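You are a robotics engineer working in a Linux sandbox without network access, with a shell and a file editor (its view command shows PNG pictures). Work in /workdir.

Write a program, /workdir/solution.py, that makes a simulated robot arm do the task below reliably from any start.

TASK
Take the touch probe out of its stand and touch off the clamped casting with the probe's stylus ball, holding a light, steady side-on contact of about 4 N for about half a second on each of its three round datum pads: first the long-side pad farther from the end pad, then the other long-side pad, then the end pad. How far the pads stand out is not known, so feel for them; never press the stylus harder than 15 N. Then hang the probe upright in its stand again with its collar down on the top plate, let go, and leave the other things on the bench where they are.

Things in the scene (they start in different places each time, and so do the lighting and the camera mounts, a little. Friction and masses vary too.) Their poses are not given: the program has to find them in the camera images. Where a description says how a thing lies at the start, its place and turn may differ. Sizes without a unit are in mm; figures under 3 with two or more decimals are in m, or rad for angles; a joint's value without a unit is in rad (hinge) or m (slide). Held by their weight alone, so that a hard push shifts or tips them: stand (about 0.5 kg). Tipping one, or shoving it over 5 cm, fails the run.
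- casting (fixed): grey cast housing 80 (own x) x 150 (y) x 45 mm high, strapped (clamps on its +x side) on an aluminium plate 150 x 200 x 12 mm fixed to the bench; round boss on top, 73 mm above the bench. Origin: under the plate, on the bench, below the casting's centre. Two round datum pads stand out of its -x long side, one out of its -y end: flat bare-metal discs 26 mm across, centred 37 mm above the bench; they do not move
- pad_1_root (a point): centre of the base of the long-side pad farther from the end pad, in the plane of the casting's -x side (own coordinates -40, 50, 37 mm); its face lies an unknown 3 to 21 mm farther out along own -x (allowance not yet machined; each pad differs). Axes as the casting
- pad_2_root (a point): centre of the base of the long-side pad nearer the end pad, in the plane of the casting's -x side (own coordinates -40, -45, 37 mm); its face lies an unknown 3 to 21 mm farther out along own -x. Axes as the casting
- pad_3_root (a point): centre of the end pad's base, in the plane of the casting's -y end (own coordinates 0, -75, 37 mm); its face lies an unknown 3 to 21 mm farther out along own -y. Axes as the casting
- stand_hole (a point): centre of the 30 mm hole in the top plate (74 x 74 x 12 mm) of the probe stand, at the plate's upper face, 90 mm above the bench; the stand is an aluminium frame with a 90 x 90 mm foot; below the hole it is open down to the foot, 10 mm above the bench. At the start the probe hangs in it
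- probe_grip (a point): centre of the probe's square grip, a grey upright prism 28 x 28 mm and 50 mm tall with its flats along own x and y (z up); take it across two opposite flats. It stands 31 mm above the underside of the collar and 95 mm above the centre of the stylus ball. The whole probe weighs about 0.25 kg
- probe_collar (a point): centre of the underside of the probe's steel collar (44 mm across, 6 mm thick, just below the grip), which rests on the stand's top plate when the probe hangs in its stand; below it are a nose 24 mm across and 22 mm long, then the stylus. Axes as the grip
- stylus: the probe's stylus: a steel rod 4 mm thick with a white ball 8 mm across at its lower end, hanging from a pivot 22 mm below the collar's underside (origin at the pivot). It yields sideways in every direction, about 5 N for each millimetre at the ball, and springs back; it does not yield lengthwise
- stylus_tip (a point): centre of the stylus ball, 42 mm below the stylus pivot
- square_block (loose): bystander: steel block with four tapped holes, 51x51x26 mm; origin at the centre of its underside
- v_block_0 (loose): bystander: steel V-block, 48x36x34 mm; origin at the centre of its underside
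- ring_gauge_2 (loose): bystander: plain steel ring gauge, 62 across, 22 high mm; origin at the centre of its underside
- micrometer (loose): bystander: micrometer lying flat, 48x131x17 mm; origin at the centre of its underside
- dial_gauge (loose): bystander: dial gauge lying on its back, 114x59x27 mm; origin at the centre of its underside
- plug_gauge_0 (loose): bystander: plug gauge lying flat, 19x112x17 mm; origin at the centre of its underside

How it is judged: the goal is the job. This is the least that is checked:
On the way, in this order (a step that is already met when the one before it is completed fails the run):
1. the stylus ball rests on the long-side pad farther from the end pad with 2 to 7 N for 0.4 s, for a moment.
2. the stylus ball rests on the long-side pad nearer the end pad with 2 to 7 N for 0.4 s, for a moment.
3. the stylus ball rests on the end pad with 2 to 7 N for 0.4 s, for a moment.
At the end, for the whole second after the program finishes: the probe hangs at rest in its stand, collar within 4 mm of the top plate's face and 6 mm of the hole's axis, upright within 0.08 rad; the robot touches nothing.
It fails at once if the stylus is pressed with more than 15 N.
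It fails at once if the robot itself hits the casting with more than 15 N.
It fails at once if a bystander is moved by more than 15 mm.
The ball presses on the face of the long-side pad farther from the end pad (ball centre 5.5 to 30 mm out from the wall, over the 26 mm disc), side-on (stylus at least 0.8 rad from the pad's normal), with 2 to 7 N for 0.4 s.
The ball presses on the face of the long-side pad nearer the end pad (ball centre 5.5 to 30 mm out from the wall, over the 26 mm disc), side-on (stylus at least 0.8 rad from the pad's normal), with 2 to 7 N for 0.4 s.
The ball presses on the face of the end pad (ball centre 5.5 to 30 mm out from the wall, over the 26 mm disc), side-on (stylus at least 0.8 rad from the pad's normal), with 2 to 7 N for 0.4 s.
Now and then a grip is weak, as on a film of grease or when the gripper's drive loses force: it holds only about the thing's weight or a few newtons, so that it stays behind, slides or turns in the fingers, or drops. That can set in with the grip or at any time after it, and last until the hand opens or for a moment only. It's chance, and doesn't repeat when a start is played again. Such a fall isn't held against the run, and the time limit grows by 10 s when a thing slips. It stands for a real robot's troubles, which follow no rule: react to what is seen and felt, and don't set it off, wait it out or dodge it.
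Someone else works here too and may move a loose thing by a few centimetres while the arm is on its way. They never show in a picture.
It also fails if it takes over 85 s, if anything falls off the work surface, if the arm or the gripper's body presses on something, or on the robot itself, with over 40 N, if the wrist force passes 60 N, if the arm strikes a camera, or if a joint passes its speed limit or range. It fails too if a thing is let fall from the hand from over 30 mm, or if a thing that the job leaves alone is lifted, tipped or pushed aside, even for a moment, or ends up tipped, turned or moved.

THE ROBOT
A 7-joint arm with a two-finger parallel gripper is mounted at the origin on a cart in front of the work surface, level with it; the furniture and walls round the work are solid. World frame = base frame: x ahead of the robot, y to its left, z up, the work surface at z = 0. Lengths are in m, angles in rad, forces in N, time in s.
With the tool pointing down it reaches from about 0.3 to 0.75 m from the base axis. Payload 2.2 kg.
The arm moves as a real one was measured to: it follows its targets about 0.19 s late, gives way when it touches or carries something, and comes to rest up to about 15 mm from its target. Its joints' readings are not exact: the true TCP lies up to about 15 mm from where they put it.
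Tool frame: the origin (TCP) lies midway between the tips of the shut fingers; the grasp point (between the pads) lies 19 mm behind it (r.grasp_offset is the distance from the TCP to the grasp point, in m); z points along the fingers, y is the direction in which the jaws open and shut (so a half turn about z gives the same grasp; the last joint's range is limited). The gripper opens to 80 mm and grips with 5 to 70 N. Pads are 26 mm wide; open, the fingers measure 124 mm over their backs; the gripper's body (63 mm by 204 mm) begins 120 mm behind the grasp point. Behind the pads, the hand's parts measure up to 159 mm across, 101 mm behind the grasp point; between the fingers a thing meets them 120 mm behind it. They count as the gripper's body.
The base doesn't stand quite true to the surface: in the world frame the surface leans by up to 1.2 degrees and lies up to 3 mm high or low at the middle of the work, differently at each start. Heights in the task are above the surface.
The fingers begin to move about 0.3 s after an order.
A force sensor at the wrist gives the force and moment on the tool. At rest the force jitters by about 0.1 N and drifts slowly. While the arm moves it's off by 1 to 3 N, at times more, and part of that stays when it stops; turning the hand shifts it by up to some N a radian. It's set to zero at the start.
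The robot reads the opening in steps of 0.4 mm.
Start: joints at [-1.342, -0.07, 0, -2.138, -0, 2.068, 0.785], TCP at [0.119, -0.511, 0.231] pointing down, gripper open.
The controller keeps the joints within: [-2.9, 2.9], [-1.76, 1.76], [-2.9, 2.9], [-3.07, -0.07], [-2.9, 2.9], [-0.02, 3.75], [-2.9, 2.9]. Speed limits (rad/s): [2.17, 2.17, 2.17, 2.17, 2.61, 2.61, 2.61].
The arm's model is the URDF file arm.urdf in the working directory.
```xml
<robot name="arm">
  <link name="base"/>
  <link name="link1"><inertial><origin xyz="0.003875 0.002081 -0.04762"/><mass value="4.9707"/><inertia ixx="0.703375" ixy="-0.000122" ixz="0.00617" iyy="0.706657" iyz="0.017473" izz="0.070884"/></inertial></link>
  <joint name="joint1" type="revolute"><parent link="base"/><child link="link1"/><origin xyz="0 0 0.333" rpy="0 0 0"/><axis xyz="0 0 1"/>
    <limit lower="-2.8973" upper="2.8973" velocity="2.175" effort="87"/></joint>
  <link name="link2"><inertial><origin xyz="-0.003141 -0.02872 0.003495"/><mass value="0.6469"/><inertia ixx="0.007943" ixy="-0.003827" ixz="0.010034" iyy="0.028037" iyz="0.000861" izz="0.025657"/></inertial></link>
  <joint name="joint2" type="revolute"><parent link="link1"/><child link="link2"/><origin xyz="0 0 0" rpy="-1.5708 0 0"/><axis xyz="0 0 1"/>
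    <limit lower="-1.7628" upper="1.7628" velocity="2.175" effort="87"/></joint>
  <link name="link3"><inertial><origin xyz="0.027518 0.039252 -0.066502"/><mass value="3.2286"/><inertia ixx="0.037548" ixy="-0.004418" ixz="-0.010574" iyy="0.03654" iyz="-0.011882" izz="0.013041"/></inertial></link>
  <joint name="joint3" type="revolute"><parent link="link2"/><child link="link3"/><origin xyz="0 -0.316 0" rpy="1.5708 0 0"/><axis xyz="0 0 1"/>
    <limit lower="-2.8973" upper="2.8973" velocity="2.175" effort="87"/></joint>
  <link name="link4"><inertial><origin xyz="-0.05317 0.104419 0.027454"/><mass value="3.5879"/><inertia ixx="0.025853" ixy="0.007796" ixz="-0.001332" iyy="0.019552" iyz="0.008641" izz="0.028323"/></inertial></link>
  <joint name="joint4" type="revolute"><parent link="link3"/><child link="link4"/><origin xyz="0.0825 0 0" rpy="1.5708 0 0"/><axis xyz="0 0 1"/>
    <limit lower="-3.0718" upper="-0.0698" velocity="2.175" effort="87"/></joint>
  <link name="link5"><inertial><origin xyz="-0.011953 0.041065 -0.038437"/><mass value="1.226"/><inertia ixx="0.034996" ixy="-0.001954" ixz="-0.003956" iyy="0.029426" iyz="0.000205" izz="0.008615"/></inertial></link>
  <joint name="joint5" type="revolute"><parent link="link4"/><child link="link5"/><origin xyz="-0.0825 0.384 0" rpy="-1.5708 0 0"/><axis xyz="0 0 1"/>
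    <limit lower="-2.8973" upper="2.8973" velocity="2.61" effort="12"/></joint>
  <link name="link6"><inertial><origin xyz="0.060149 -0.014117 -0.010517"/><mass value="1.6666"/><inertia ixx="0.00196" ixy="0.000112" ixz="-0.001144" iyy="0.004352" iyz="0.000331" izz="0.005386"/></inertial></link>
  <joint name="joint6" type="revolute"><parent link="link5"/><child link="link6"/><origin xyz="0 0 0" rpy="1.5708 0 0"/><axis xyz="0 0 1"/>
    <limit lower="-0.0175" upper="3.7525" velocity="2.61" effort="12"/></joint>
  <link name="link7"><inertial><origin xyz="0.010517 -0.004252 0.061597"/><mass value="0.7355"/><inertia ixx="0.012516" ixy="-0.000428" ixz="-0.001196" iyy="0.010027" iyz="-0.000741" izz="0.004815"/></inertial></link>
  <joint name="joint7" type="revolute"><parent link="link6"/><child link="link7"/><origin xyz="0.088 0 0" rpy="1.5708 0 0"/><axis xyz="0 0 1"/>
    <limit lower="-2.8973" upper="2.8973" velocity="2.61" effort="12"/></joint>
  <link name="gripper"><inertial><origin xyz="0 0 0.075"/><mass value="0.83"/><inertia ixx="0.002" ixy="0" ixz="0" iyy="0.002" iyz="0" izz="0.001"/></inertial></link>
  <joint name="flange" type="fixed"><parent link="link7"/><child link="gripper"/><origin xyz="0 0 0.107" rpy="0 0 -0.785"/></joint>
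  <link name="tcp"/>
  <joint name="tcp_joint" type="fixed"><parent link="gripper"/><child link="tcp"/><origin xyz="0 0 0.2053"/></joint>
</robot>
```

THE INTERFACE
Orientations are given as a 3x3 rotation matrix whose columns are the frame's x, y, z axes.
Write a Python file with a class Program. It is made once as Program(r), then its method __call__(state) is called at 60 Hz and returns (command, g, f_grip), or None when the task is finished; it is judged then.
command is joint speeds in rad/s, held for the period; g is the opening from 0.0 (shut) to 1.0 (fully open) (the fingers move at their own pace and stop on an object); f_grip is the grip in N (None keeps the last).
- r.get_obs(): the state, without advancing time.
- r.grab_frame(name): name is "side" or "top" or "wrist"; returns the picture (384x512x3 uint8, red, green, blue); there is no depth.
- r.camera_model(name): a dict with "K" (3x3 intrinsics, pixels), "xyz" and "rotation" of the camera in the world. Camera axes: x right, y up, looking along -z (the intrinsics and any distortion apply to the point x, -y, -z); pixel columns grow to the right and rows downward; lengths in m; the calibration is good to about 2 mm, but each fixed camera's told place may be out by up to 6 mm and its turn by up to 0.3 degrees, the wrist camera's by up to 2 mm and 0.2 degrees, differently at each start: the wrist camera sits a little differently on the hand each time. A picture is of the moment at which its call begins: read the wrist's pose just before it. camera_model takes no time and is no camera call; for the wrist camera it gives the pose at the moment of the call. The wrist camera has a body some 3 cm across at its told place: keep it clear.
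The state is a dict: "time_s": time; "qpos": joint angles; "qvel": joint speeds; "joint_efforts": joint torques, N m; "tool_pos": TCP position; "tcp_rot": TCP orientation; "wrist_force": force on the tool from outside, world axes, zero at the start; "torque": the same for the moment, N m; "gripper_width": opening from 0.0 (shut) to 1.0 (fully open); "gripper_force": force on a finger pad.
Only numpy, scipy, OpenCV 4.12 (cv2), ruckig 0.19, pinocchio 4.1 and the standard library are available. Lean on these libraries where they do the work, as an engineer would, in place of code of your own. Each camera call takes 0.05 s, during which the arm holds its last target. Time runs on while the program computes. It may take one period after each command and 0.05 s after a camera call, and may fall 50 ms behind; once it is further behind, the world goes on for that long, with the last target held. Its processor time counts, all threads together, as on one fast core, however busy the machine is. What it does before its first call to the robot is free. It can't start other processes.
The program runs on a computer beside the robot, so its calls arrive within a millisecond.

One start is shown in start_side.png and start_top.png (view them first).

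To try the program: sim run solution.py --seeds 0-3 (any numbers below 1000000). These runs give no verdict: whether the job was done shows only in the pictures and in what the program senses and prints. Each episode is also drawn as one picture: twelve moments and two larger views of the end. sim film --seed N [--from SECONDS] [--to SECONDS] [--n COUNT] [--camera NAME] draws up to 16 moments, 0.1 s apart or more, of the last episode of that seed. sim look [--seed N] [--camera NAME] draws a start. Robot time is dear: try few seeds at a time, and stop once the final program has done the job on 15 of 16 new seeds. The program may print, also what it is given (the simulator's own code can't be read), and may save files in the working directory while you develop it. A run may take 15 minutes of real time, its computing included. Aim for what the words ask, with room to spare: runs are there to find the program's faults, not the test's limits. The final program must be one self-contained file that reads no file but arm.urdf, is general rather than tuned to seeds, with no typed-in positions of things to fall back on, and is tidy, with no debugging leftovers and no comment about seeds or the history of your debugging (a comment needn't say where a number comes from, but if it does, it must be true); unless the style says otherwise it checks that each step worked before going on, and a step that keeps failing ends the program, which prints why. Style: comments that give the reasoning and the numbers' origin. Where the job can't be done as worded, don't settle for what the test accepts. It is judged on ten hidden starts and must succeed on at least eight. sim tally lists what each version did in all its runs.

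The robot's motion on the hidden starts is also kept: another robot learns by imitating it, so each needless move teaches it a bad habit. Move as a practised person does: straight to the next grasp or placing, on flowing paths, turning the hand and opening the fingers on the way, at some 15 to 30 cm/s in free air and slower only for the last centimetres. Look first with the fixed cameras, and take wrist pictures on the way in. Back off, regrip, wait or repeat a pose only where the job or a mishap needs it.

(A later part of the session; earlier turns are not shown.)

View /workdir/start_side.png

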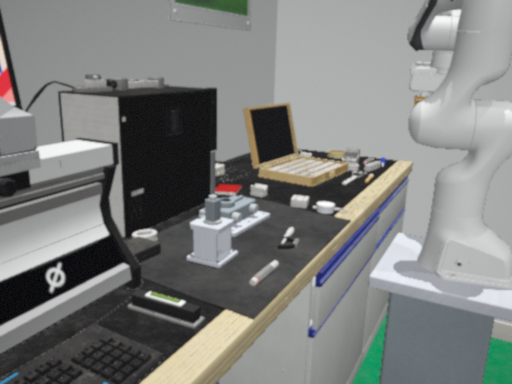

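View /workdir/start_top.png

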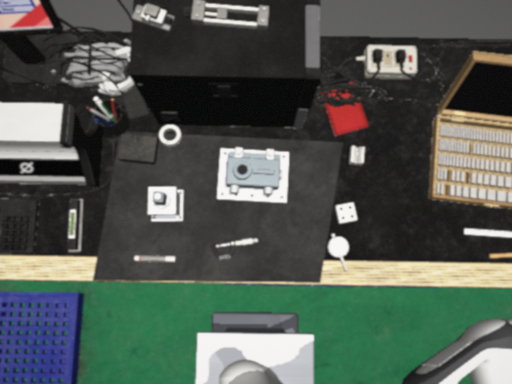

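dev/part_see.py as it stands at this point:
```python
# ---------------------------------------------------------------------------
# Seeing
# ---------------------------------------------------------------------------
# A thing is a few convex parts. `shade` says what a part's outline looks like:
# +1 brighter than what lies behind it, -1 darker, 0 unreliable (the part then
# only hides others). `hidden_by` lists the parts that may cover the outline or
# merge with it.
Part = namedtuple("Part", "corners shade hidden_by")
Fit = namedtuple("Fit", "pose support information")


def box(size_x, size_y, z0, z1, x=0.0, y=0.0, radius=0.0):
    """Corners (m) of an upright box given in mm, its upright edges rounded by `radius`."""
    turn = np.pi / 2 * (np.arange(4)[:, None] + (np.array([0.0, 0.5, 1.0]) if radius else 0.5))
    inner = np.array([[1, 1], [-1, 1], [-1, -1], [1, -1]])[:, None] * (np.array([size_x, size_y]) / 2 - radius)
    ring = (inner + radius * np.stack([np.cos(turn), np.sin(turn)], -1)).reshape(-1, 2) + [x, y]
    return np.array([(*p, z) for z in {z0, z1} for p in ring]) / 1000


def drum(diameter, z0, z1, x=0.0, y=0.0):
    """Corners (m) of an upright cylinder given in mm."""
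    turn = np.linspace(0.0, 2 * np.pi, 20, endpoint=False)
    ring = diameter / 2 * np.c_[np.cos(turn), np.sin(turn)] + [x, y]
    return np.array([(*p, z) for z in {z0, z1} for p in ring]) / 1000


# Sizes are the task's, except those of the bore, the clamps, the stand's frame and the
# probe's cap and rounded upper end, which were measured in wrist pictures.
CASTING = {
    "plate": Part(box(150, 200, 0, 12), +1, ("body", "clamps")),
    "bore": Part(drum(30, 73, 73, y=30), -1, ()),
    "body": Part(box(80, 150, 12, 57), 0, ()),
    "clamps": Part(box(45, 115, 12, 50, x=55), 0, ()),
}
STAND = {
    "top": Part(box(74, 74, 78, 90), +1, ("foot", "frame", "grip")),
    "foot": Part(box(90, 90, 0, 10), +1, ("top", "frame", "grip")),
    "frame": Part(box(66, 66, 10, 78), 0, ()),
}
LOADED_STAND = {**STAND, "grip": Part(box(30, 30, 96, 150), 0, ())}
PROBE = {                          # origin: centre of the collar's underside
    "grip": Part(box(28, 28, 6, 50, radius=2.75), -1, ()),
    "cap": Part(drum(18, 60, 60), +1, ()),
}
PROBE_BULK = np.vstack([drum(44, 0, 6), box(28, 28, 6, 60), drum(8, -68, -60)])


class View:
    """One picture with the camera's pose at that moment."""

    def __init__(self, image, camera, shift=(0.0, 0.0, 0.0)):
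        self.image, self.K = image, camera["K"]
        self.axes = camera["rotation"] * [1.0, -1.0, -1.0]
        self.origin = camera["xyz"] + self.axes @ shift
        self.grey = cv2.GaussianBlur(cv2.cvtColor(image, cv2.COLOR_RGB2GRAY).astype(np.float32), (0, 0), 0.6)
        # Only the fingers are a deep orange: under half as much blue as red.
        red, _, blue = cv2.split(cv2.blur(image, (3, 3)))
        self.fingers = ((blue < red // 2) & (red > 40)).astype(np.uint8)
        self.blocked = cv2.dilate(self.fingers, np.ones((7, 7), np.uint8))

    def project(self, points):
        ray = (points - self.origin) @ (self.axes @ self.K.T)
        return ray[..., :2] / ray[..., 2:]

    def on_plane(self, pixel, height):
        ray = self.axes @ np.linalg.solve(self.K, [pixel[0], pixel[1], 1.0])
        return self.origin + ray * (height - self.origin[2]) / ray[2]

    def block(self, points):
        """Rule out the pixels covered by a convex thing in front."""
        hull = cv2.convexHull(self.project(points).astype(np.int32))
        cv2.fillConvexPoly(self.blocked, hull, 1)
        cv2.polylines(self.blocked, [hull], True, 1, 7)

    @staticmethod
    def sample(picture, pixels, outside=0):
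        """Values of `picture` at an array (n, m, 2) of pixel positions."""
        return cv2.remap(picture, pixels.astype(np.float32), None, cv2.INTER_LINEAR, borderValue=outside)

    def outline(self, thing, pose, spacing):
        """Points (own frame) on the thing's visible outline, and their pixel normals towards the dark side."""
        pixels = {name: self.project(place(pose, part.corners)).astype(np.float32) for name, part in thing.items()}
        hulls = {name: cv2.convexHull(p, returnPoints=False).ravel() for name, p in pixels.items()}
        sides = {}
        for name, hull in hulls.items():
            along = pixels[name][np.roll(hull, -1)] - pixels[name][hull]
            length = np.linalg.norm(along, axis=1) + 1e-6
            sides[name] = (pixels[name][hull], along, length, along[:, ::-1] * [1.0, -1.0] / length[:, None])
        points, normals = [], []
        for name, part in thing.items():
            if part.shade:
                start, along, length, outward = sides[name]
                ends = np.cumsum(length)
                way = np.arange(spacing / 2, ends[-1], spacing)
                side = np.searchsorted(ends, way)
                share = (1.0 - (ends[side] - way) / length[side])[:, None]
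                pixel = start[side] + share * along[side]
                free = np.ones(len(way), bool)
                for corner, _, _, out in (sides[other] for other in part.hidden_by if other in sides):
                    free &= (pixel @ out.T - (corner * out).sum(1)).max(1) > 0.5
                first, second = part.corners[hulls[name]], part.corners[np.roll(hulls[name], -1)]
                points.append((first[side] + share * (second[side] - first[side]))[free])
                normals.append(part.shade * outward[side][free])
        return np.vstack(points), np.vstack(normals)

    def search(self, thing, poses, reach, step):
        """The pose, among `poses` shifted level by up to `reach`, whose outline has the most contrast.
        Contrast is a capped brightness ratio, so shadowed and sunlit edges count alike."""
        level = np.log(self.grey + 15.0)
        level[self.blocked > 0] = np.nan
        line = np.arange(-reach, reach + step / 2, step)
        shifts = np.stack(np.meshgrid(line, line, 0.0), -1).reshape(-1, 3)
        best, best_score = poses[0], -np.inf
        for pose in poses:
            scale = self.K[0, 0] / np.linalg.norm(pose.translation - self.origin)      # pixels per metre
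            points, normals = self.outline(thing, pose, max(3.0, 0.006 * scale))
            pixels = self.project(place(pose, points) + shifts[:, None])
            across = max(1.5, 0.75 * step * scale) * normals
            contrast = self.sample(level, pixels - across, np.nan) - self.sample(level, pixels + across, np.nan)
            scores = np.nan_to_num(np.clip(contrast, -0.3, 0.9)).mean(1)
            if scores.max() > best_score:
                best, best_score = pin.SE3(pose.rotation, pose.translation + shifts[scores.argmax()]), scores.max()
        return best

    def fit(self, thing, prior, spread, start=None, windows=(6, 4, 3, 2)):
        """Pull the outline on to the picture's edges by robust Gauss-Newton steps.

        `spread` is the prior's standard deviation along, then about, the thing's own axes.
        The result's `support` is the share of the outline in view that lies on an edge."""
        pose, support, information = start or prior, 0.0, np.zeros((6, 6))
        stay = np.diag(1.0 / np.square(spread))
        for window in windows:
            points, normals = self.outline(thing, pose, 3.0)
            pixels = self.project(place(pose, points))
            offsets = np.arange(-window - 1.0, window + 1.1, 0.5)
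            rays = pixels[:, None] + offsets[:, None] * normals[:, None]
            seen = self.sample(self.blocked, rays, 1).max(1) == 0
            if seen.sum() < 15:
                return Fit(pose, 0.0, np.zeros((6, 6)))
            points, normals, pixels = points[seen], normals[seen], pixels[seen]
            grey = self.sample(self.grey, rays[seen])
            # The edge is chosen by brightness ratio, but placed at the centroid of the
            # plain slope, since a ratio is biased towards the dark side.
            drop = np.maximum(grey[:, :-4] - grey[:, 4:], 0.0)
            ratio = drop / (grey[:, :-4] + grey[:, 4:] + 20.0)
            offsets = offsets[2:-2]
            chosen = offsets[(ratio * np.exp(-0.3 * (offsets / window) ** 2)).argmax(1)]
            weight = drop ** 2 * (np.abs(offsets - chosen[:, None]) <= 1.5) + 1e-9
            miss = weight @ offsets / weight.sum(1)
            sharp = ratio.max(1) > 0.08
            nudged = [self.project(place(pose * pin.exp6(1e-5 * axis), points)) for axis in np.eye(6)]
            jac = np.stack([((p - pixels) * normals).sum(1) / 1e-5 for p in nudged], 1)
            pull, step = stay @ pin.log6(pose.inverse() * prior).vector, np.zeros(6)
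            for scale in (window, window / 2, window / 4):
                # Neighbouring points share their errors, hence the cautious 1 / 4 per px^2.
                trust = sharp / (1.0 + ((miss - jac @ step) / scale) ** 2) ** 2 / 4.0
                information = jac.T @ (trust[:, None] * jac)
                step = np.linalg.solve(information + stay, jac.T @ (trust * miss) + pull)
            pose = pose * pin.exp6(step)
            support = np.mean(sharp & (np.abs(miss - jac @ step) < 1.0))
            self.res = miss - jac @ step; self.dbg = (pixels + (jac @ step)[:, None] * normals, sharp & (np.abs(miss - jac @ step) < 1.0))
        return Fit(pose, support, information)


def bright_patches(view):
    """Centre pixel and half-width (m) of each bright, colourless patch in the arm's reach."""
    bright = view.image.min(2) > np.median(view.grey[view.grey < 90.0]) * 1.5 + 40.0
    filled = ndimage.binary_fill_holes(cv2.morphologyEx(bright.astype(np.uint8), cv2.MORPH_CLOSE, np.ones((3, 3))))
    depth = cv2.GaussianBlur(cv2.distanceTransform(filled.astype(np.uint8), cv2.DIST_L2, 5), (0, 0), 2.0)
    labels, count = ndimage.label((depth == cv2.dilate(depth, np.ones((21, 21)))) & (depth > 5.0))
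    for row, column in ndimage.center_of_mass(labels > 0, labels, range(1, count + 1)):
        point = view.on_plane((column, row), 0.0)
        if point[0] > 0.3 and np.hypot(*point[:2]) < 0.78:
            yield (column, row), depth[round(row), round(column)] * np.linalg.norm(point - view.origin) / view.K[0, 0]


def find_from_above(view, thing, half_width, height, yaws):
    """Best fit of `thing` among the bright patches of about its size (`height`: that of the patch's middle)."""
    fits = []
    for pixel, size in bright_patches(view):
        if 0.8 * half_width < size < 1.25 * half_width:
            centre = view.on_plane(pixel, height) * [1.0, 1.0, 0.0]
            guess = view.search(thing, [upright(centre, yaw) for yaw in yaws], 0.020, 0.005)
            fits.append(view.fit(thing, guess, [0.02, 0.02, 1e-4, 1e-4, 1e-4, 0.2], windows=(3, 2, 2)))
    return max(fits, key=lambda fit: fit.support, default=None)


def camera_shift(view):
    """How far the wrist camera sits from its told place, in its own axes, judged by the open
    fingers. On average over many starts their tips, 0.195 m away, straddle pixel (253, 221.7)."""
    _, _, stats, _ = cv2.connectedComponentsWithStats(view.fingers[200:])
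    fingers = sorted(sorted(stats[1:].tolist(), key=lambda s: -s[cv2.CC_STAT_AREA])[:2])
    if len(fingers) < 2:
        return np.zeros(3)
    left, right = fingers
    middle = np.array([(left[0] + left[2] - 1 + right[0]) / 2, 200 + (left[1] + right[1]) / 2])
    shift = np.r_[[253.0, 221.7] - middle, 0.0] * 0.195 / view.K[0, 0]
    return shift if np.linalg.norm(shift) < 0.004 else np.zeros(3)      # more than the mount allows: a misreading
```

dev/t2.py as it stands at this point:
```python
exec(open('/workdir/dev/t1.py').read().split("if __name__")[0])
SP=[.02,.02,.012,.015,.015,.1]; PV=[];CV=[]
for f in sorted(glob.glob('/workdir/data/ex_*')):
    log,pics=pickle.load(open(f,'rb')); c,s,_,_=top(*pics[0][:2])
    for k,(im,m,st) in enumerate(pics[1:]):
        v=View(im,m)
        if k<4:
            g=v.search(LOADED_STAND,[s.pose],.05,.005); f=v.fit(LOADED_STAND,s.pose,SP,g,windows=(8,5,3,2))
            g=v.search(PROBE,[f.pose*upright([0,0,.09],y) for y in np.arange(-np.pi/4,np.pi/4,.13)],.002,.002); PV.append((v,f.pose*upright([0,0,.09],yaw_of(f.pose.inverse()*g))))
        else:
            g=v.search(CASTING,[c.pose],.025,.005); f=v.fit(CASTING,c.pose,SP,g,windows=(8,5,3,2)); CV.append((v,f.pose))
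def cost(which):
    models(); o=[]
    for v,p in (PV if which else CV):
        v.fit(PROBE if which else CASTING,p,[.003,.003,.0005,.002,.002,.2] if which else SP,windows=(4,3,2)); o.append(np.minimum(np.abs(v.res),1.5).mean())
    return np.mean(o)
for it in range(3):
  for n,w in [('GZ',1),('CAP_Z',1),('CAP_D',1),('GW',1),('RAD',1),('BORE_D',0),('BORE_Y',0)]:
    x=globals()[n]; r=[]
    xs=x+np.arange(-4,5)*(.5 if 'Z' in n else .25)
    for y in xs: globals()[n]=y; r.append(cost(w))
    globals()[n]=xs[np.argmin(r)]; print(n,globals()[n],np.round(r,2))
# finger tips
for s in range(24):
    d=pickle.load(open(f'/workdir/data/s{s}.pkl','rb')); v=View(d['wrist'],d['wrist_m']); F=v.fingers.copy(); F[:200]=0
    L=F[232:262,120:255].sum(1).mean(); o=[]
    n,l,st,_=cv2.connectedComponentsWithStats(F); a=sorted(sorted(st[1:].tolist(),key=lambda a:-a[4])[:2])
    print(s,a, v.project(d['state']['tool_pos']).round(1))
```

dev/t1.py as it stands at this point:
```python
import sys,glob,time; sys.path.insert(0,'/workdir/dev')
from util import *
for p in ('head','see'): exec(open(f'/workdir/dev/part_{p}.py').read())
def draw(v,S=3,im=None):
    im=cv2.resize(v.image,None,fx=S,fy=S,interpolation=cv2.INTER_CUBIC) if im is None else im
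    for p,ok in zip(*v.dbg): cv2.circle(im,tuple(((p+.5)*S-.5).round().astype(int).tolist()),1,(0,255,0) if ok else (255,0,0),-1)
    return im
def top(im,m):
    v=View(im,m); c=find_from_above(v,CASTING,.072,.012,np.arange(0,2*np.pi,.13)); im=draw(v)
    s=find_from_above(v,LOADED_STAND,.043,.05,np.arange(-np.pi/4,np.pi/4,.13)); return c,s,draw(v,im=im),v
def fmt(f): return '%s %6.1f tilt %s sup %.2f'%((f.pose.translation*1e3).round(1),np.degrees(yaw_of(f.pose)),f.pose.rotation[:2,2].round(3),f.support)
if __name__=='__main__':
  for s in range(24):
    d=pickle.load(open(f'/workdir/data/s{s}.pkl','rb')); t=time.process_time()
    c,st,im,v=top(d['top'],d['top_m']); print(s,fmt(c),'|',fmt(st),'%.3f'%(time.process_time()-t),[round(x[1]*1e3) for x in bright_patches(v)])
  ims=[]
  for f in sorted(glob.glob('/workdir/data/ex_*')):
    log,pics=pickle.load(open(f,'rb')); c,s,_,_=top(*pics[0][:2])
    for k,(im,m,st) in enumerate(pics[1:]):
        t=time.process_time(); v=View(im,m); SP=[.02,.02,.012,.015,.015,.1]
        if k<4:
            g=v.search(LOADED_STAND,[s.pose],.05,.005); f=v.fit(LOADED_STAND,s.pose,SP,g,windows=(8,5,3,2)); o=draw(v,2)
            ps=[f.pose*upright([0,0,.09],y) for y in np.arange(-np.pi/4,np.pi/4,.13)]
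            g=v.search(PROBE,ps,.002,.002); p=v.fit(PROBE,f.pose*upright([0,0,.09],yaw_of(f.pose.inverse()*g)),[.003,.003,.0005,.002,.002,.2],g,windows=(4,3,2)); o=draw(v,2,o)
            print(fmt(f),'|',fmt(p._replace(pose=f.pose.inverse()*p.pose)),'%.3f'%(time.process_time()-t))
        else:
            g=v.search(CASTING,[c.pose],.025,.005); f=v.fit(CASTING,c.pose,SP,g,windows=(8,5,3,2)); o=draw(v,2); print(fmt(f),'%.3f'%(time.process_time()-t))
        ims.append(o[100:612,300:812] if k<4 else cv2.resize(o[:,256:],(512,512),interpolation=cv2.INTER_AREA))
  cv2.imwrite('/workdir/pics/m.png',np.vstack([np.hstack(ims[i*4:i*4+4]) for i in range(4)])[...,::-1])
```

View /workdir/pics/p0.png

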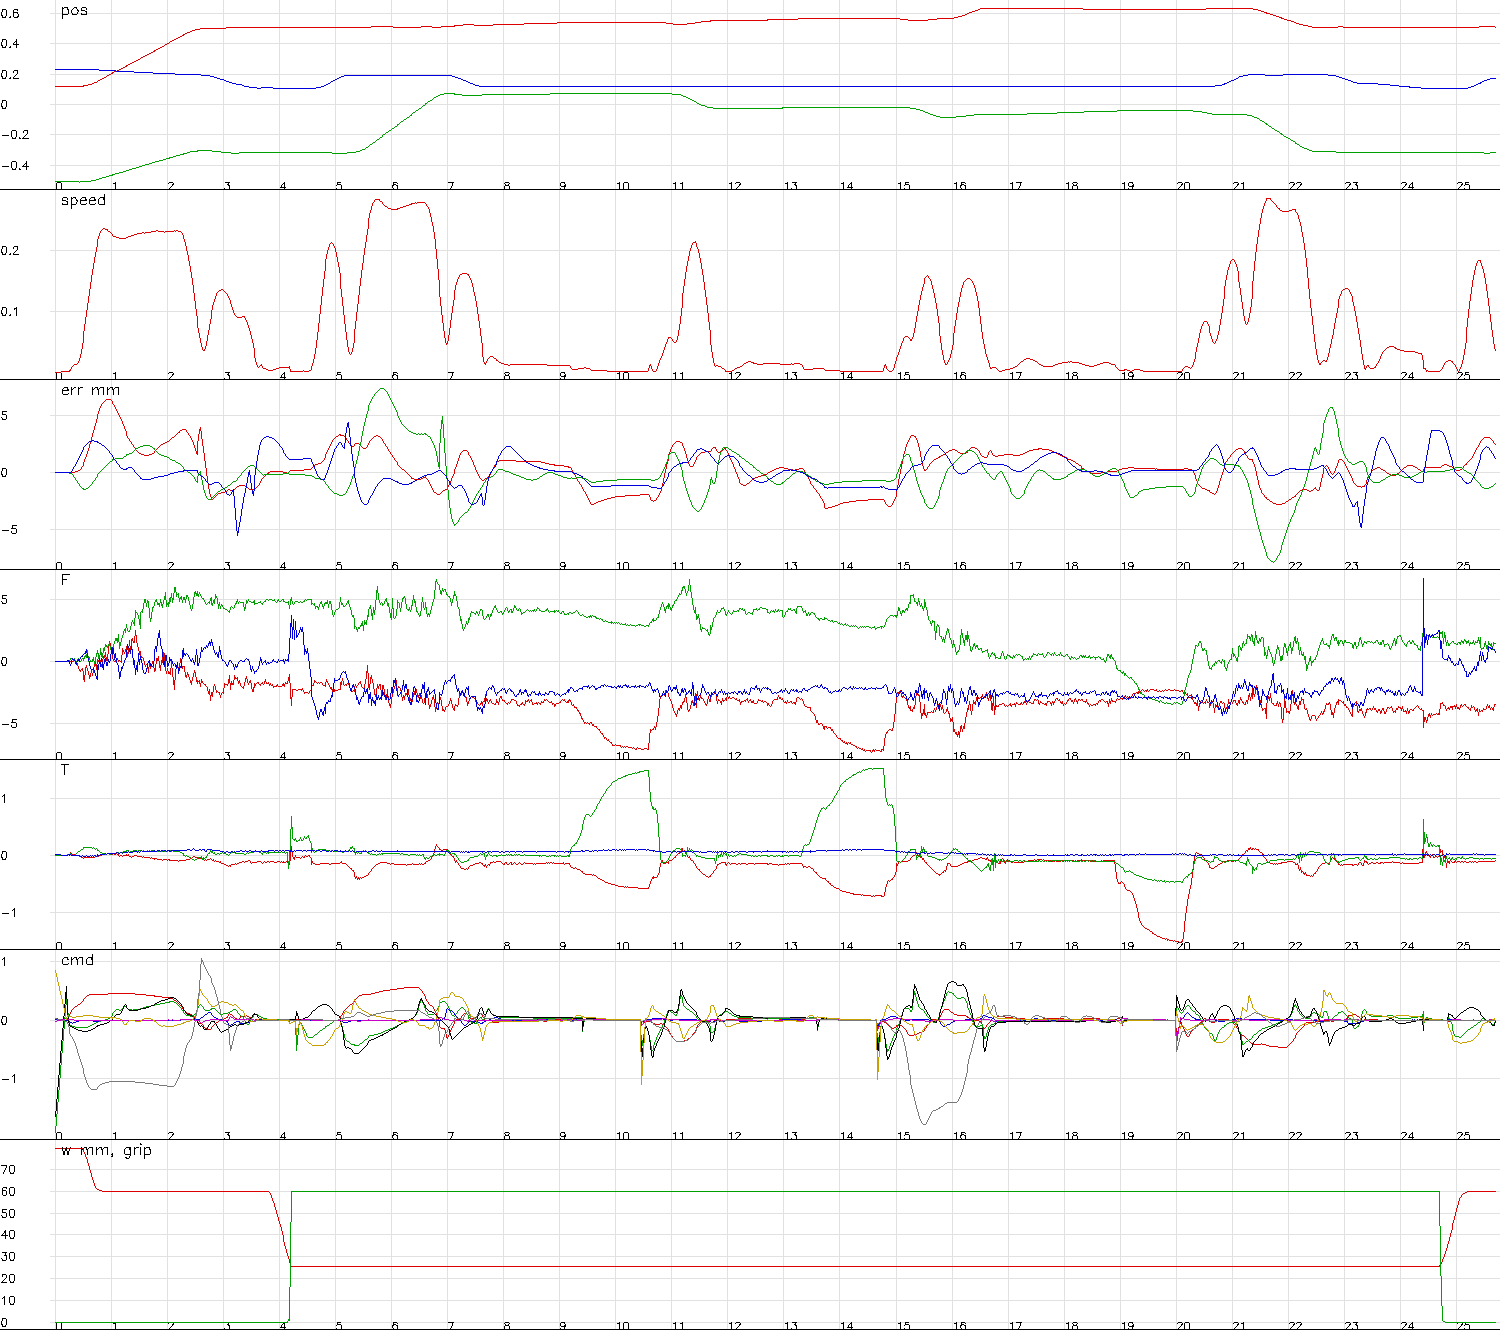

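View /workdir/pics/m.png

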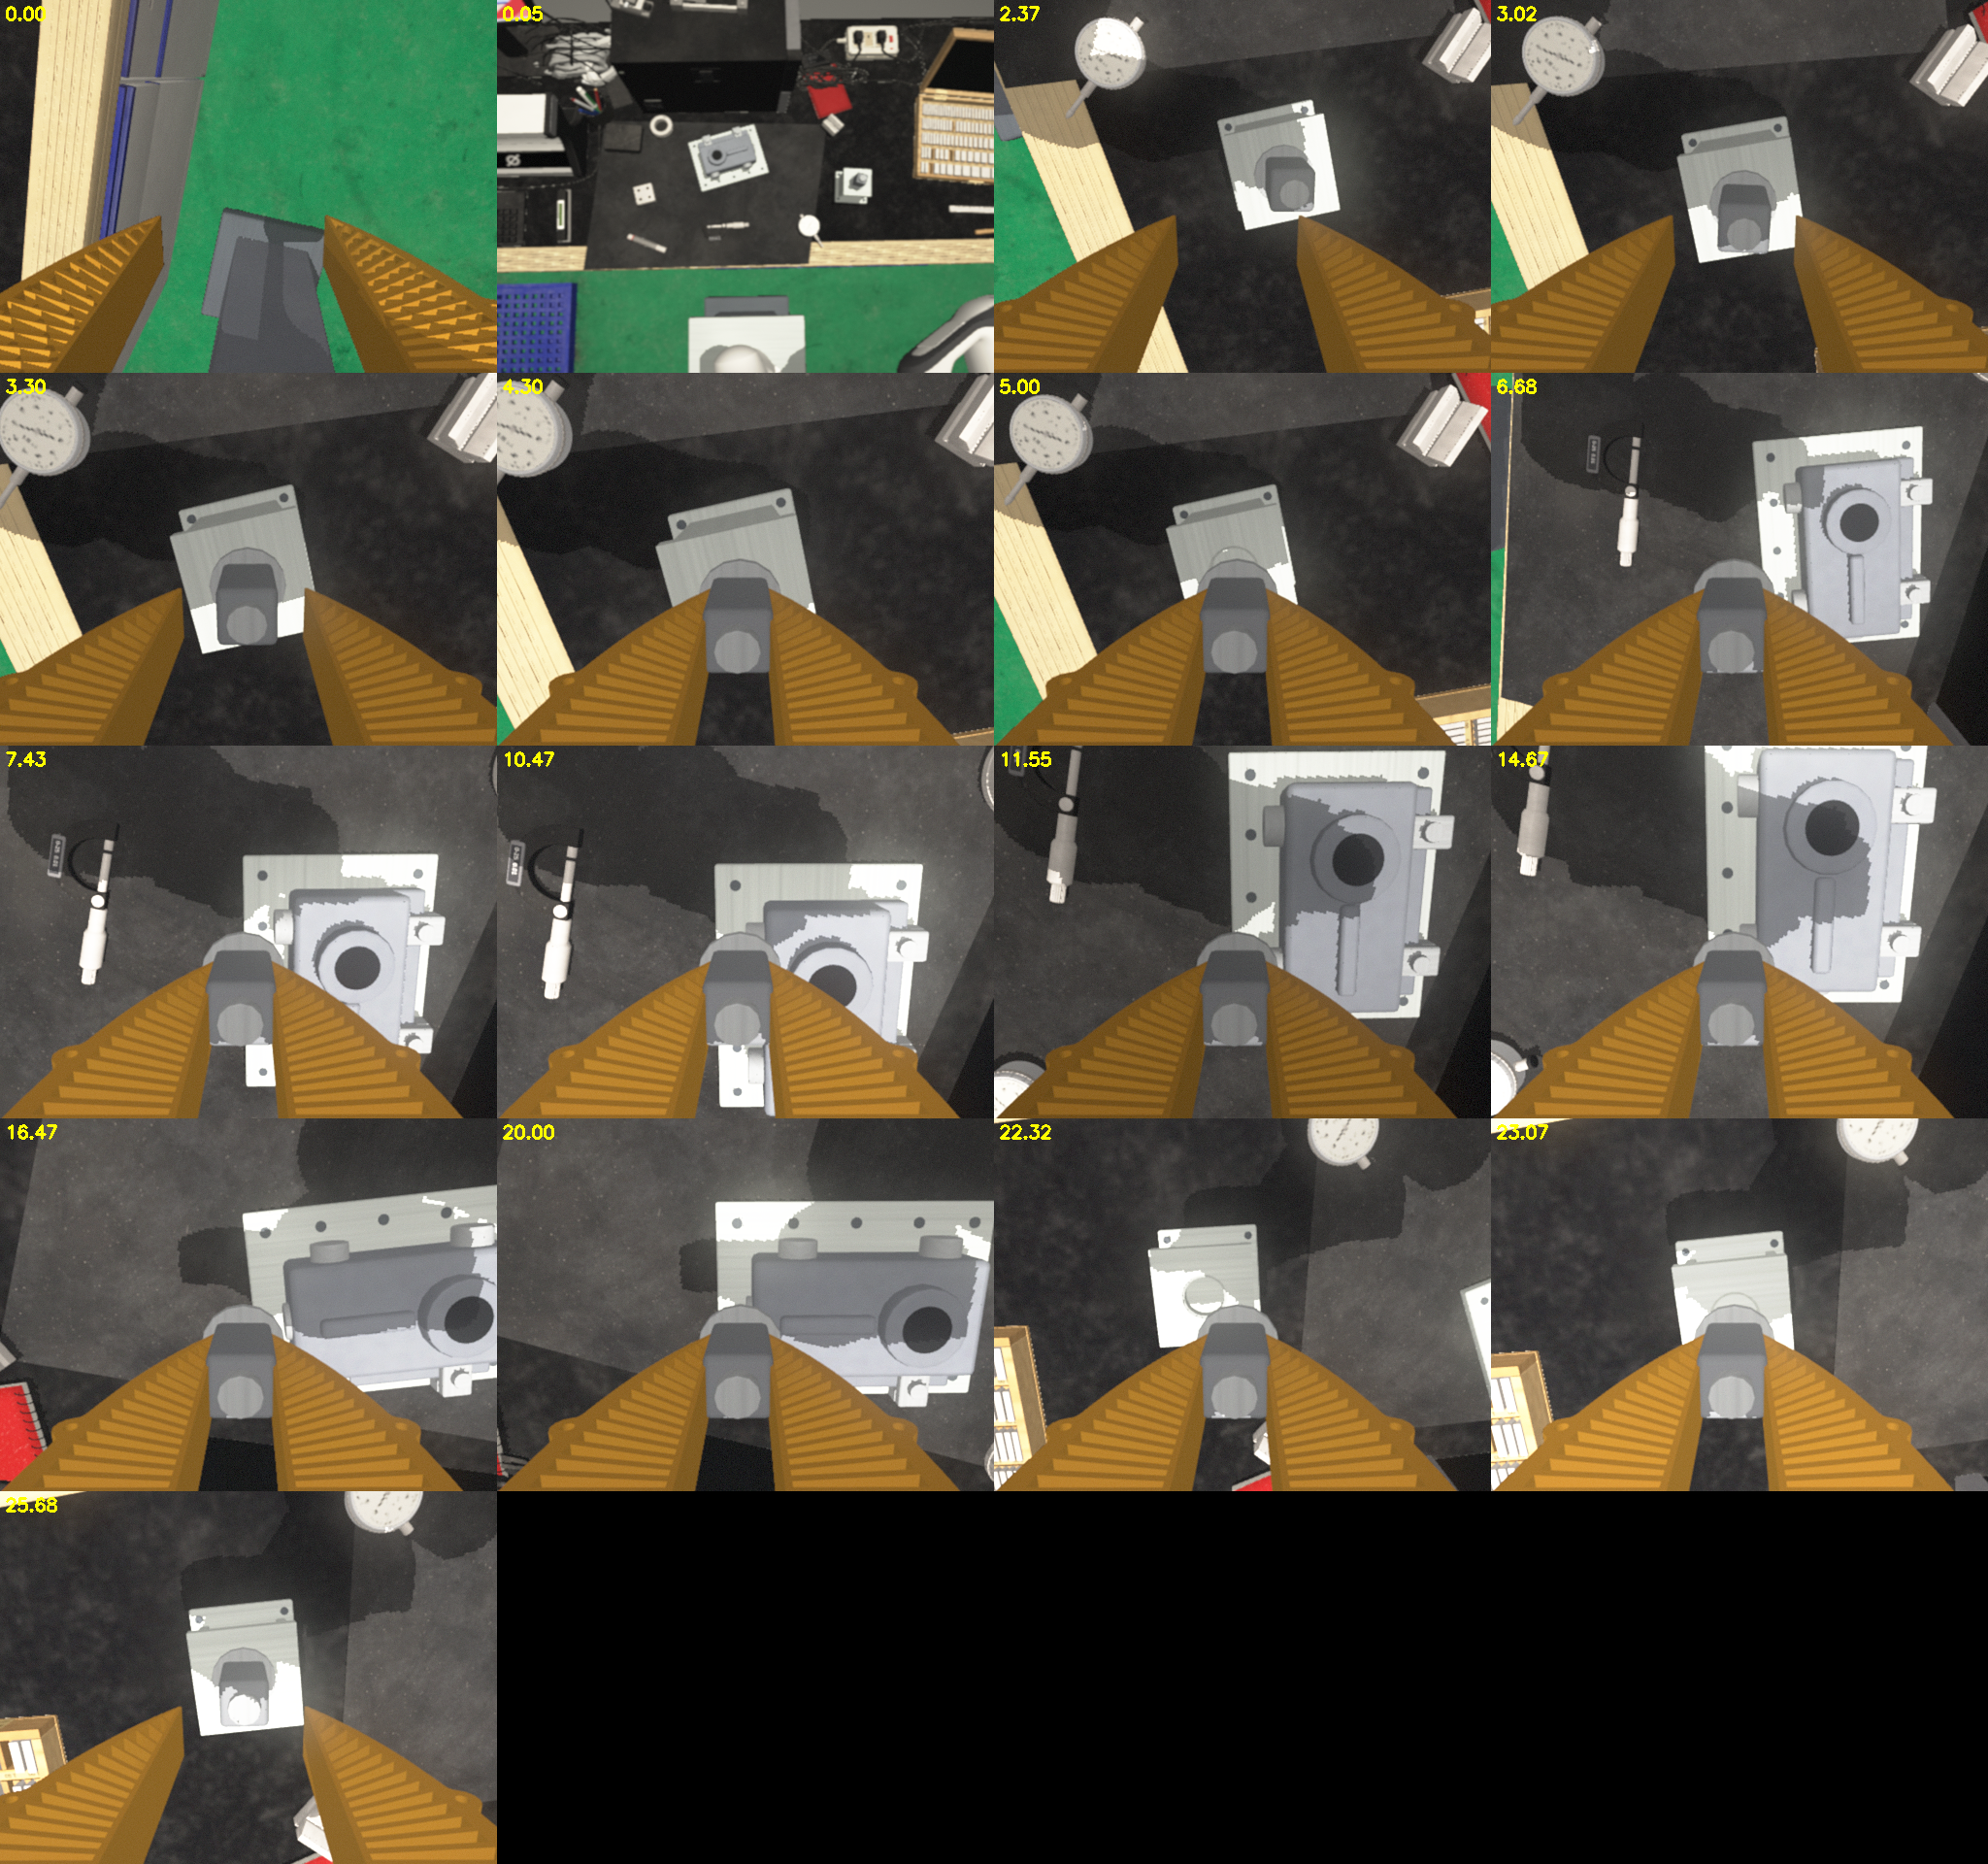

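```bash
cd /workdir; python3 - <<'E'
s=open('dev/part_see.py').read()
s=s.replace('''# +1 brighter than what lies behind it, -1 darker, 0 unreliable (the part then
# only hides others). `hidden_by` lists the parts that may cover the outline or
# merge with it.
''','''# brighter than what lies behind it, darker, either, or not to be relied on (the
# part then only hides others). `hidden_by` lists the parts that may cover the
# outline or merge with it.
BRIGHT, DARK, EITHER, UNSEEN = 1, -1, 0, None
''')
s=s.replace('), +1, (','), BRIGHT, (').replace('), -1, (','), DARK, (').replace('), 0, ()','), UNSEEN, ()')
s=s.replace('PROBE_BULK =','''HELD_PROBE = {                     # seen against anything from white plate to black bench
    "grip": PROBE["grip"]._replace(shade=EITHER),
    "cap": PROBE["cap"],
    "collar": Part(drum(44, 0, 6), EITHER, ("grip",)),
}
PROBE_BULK =''')
s=s.replace('''"""Points (own frame) on the thing's visible outline, and their pixel normals towards the dark side."""''','''"""Points (own frame) on the thing's visible outline, their outward pixel normals and their shades."""''')
s=s.replace("points, normals = [], []","points, normals, shades = [], [], []").replace("if part.shade:","if part.shade is not UNSEEN:")
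s=s.replace("normals.append(part.shade * outward[side][free])","normals.append(outward[side][free])\n                shades += [part.shade] * free.sum()")
s=s.replace("return np.vstack(points), np.vstack(normals)","return np.vstack(points), np.vstack(normals), np.array(shades)")
s=s.replace("points, normals = self.outline(","points, normals, shades = self.outline(")
s=s.replace("            scores = np.nan_to_num","            contrast = np.where(shades == EITHER, np.abs(contrast), shades * contrast)\n            scores = np.nan_to_num")
s=s.replace("points, normals, pixels = points[seen], normals[seen], pixels[seen]","points, normals, pixels, shades = points[seen], normals[seen], pixels[seen], shades[seen, None]")
s=s.replace("drop = np.maximum(grey[:, :-4] - grey[:, 4:], 0.0)","drop = grey[:, :-4] - grey[:, 4:]\n            drop = np.where(shades == EITHER, np.abs(drop), np.maximum(shades * drop, 0.0))")
s=s.replace("ratio.max(1) > 0.08","ratio.max(1) > 0.04")
open('dev/part_see.py','w').write(s)
E
cat > dev/t3.py <<'E'
exec(open('/workdir/dev/t1.py').read().split("if __name__")[0])
ims=[]
for sd in sys.argv[1:]:
  log,pics=pickle.load(open(f'/workdir/data/r{sd}.pkl','rb'))
  for im,m,st,name,shift,held in pics:
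    if held is None: continue
    v=View(im,m,shift); H=pin.SE3(st['tcp_rot'],st['tool_pos']); h=pin.SE3(held); 
    o=[]
    for pert in (np.zeros(6),[0,0,.003,0,0,0],[0,0,0,0,.04,0]):
        t=time.process_time()
        f=v.fit(HELD_PROBE,H*h*pin.exp6(np.array(pert,float)),[.002,.001,.004,.004,.04,.02],windows=(5,3,2)); r=h.inverse()*H.inverse()*f.pose
        o.append('%s %.3f %.2f'%((r.translation*1e3).round(1),pin.log3(r.rotation)[1],f.support))
        if not np.any(pert): ims.append(draw(v,3)[500:1000,550:950])
    print('%.2f'%st['time_s'],' | '.join(o),'%.3f'%(time.process_time()-t))
ims=ims[:15]; ims+=[0*ims[0]]*(-len(ims)%5)
cv2.imwrite('/workdir/pics/m.png',np.vstack([np.hstack(ims[i:i+5]) for i in range(0,len(ims),5)])[...,::-1])
E
python3 dev/t3.py 1 0; python3 -c "
import pickle
l,_=pickle.load(open('data/r0.pkl','rb')); print([(round(x['time_s'],2),round(x['gripper_force'],2),round(x['gripper_width']*80,1)) for x in l if 5.3<x['time_s']<6.2])"
```

View /workdir/pics/m.png

```text
4.30 [1.4 0.3 0.9] 0.009 0.94 | [1.6 0.3 1.6] 0.011 0.93 | [1.4 0.3 1.2] 0.012 0.94 0.002
5.00 [1.3 0.3 0.5] 0.009 0.93 | [1.5 0.3 1.4] 0.011 0.92 | [1.3 0.3 0.9] 0.012 0.94 0.002
6.68 [1.2 0.2 1.2] 0.013 0.92 | [1.4 0.2 1.8] 0.015 0.91 | [1.3 0.2 1.4] 0.015 0.93 0.002
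7.43 [1.  0.3 0.1] 0.010 0.88 | [1.2 0.3 0.8] 0.013 0.90 | [1.1 0.3 0.5] 0.013 0.90 0.002
10.47 [ 0.8  0.3 -0.7] 0.007 0.71 | [1.4 0.3 1.3] 0.006 0.71 | [ 0.9  0.3 -0.3] 0.010 0.71 0.002
11.55 [1.3 0.2 1.2] 0.011 0.91 | [1.5 0.2 1.7] 0.013 0.91 | [1.4 0.2 1.5] 0.014 0.91 0.002
14.67 [1.2 0.3 1.1] 0.013 0.81 | [1.4 0.3 1.7] 0.015 0.80 | [1.3 0.3 1.4] 0.016 0.79 0.002
16.47 [1.2 0.2 0.5] 0.011 0.94 | [1.4 0.2 1. ] 0.012 0.94 | [1.2 0.2 0.8] 0.013 0.94 0.002
20.00 [1.2 0.3 0.6] 0.011 0.84 | [1.4 0.3 1.1] 0.013 0.83 | [1.2 0.3 0.9] 0.014 0.83 0.002
22.32 [1.4 0.2 0.9] 0.010 0.91 | [1.6 0.2 1.6] 0.012 0.93 | [1.4 0.2 1.3] 0.013 0.91 0.002
23.07 [1.5 0.1 1.2] 0.010 0.93 | [1.7 0.1 1.9] 0.012 0.91 | [1.6 0.1 1.5] 0.012 0.94 0.002
5.48 [ 1.9 -0.   0.8] -0.005 0.89 | [ 2.  -0.   1.4] -0.003 0.90 | [ 1.9 -0.   1.1] -0.002 0.90 0.003
6.18 [-1.5 -0.3  1.2] 0.005 0.24 | [-1.4 -0.3  4.8] -0.005 0.26 | [ 1.3 -0.5 -1.8] 0.045 0.30 0.002
7.42 [-1.3  0.5  1.2] -0.003 0.24 | [-0.8  0.7  3.7] -0.002 0.22 | [-1.4  0.6  1. ] 0.037 0.22 0.003
8.22 [ 1.2 -0.2 -1.3] 0.004 0.29 | [0.3 0.  3. ] 0.000 0.26 | [ 0.9 -0.1 -1. ] 0.041 0.25 0.003
[(5.32, 0.0, 33.0), (5.33, 0.0, 31.2), (5.35, 0.0, 29.5), (5.37, 1.85, 27.7), (5.38, 31.45, 26.3), (5.4, 59.88, 25.6), (5.42, 59.89, 25.6), (5.43, 59.89, 25.6), (5.45, 59.89, 25.6), (5.47, 59.89, 25.6), (5.48, 59.89, 25.6), (5.55, 59.89, 25.6), (5.57, 44.84, 25.6), (5.58, 25.07, 26.3), (5.6, 17.27, 27.0), (5.62, 14.41, 27.0), (5.63, 13.16, 27.0), (5.65, 12.57, 27.0), (5.67, 12.29, 27.4), (5.68, 12.16, 27.4), (5.7, 12.09, 27.4), (5.72, 12.05, 27.4), (5.73, 12.04, 27.4), (5.75, 12.03, 27.4), (5.77, 12.03, 27.4), (5.78, 12.02, 27.4), (5.8, 12.02, 27.4), (5.82, 12.02, 27.4), (5.83, 12.02, 27.4), (5.85, 12.02, 27.4), (5.87, 12.02, 27.4), (5.88, 12.02, 27.0), (5.9, 12.02, 27.0), (5.92, 12.02, 27.0), (5.93, 12.02, 27.0), (5.95, 12.02, 27.0), (5.97, 12.02, 27.0), (5.98, 12.02, 26.7), (6.0, 12.01, 26.7), (6.02, 12.01, 26.7), (6.03, 12.0, 26.3), (6.05, 12.04, 25.6),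 (6.07, 11.96, 25.3), (6.08, 11.67, 23.9), (6.1, 0.0, 20.3), (6.12, 0.45, 17.2), (6.13, 0.0, 13.7), (6.15, 0.0, 10.5), (6.17, 0.0, 7.4), (6.18, 0.0, 5.3)]
```

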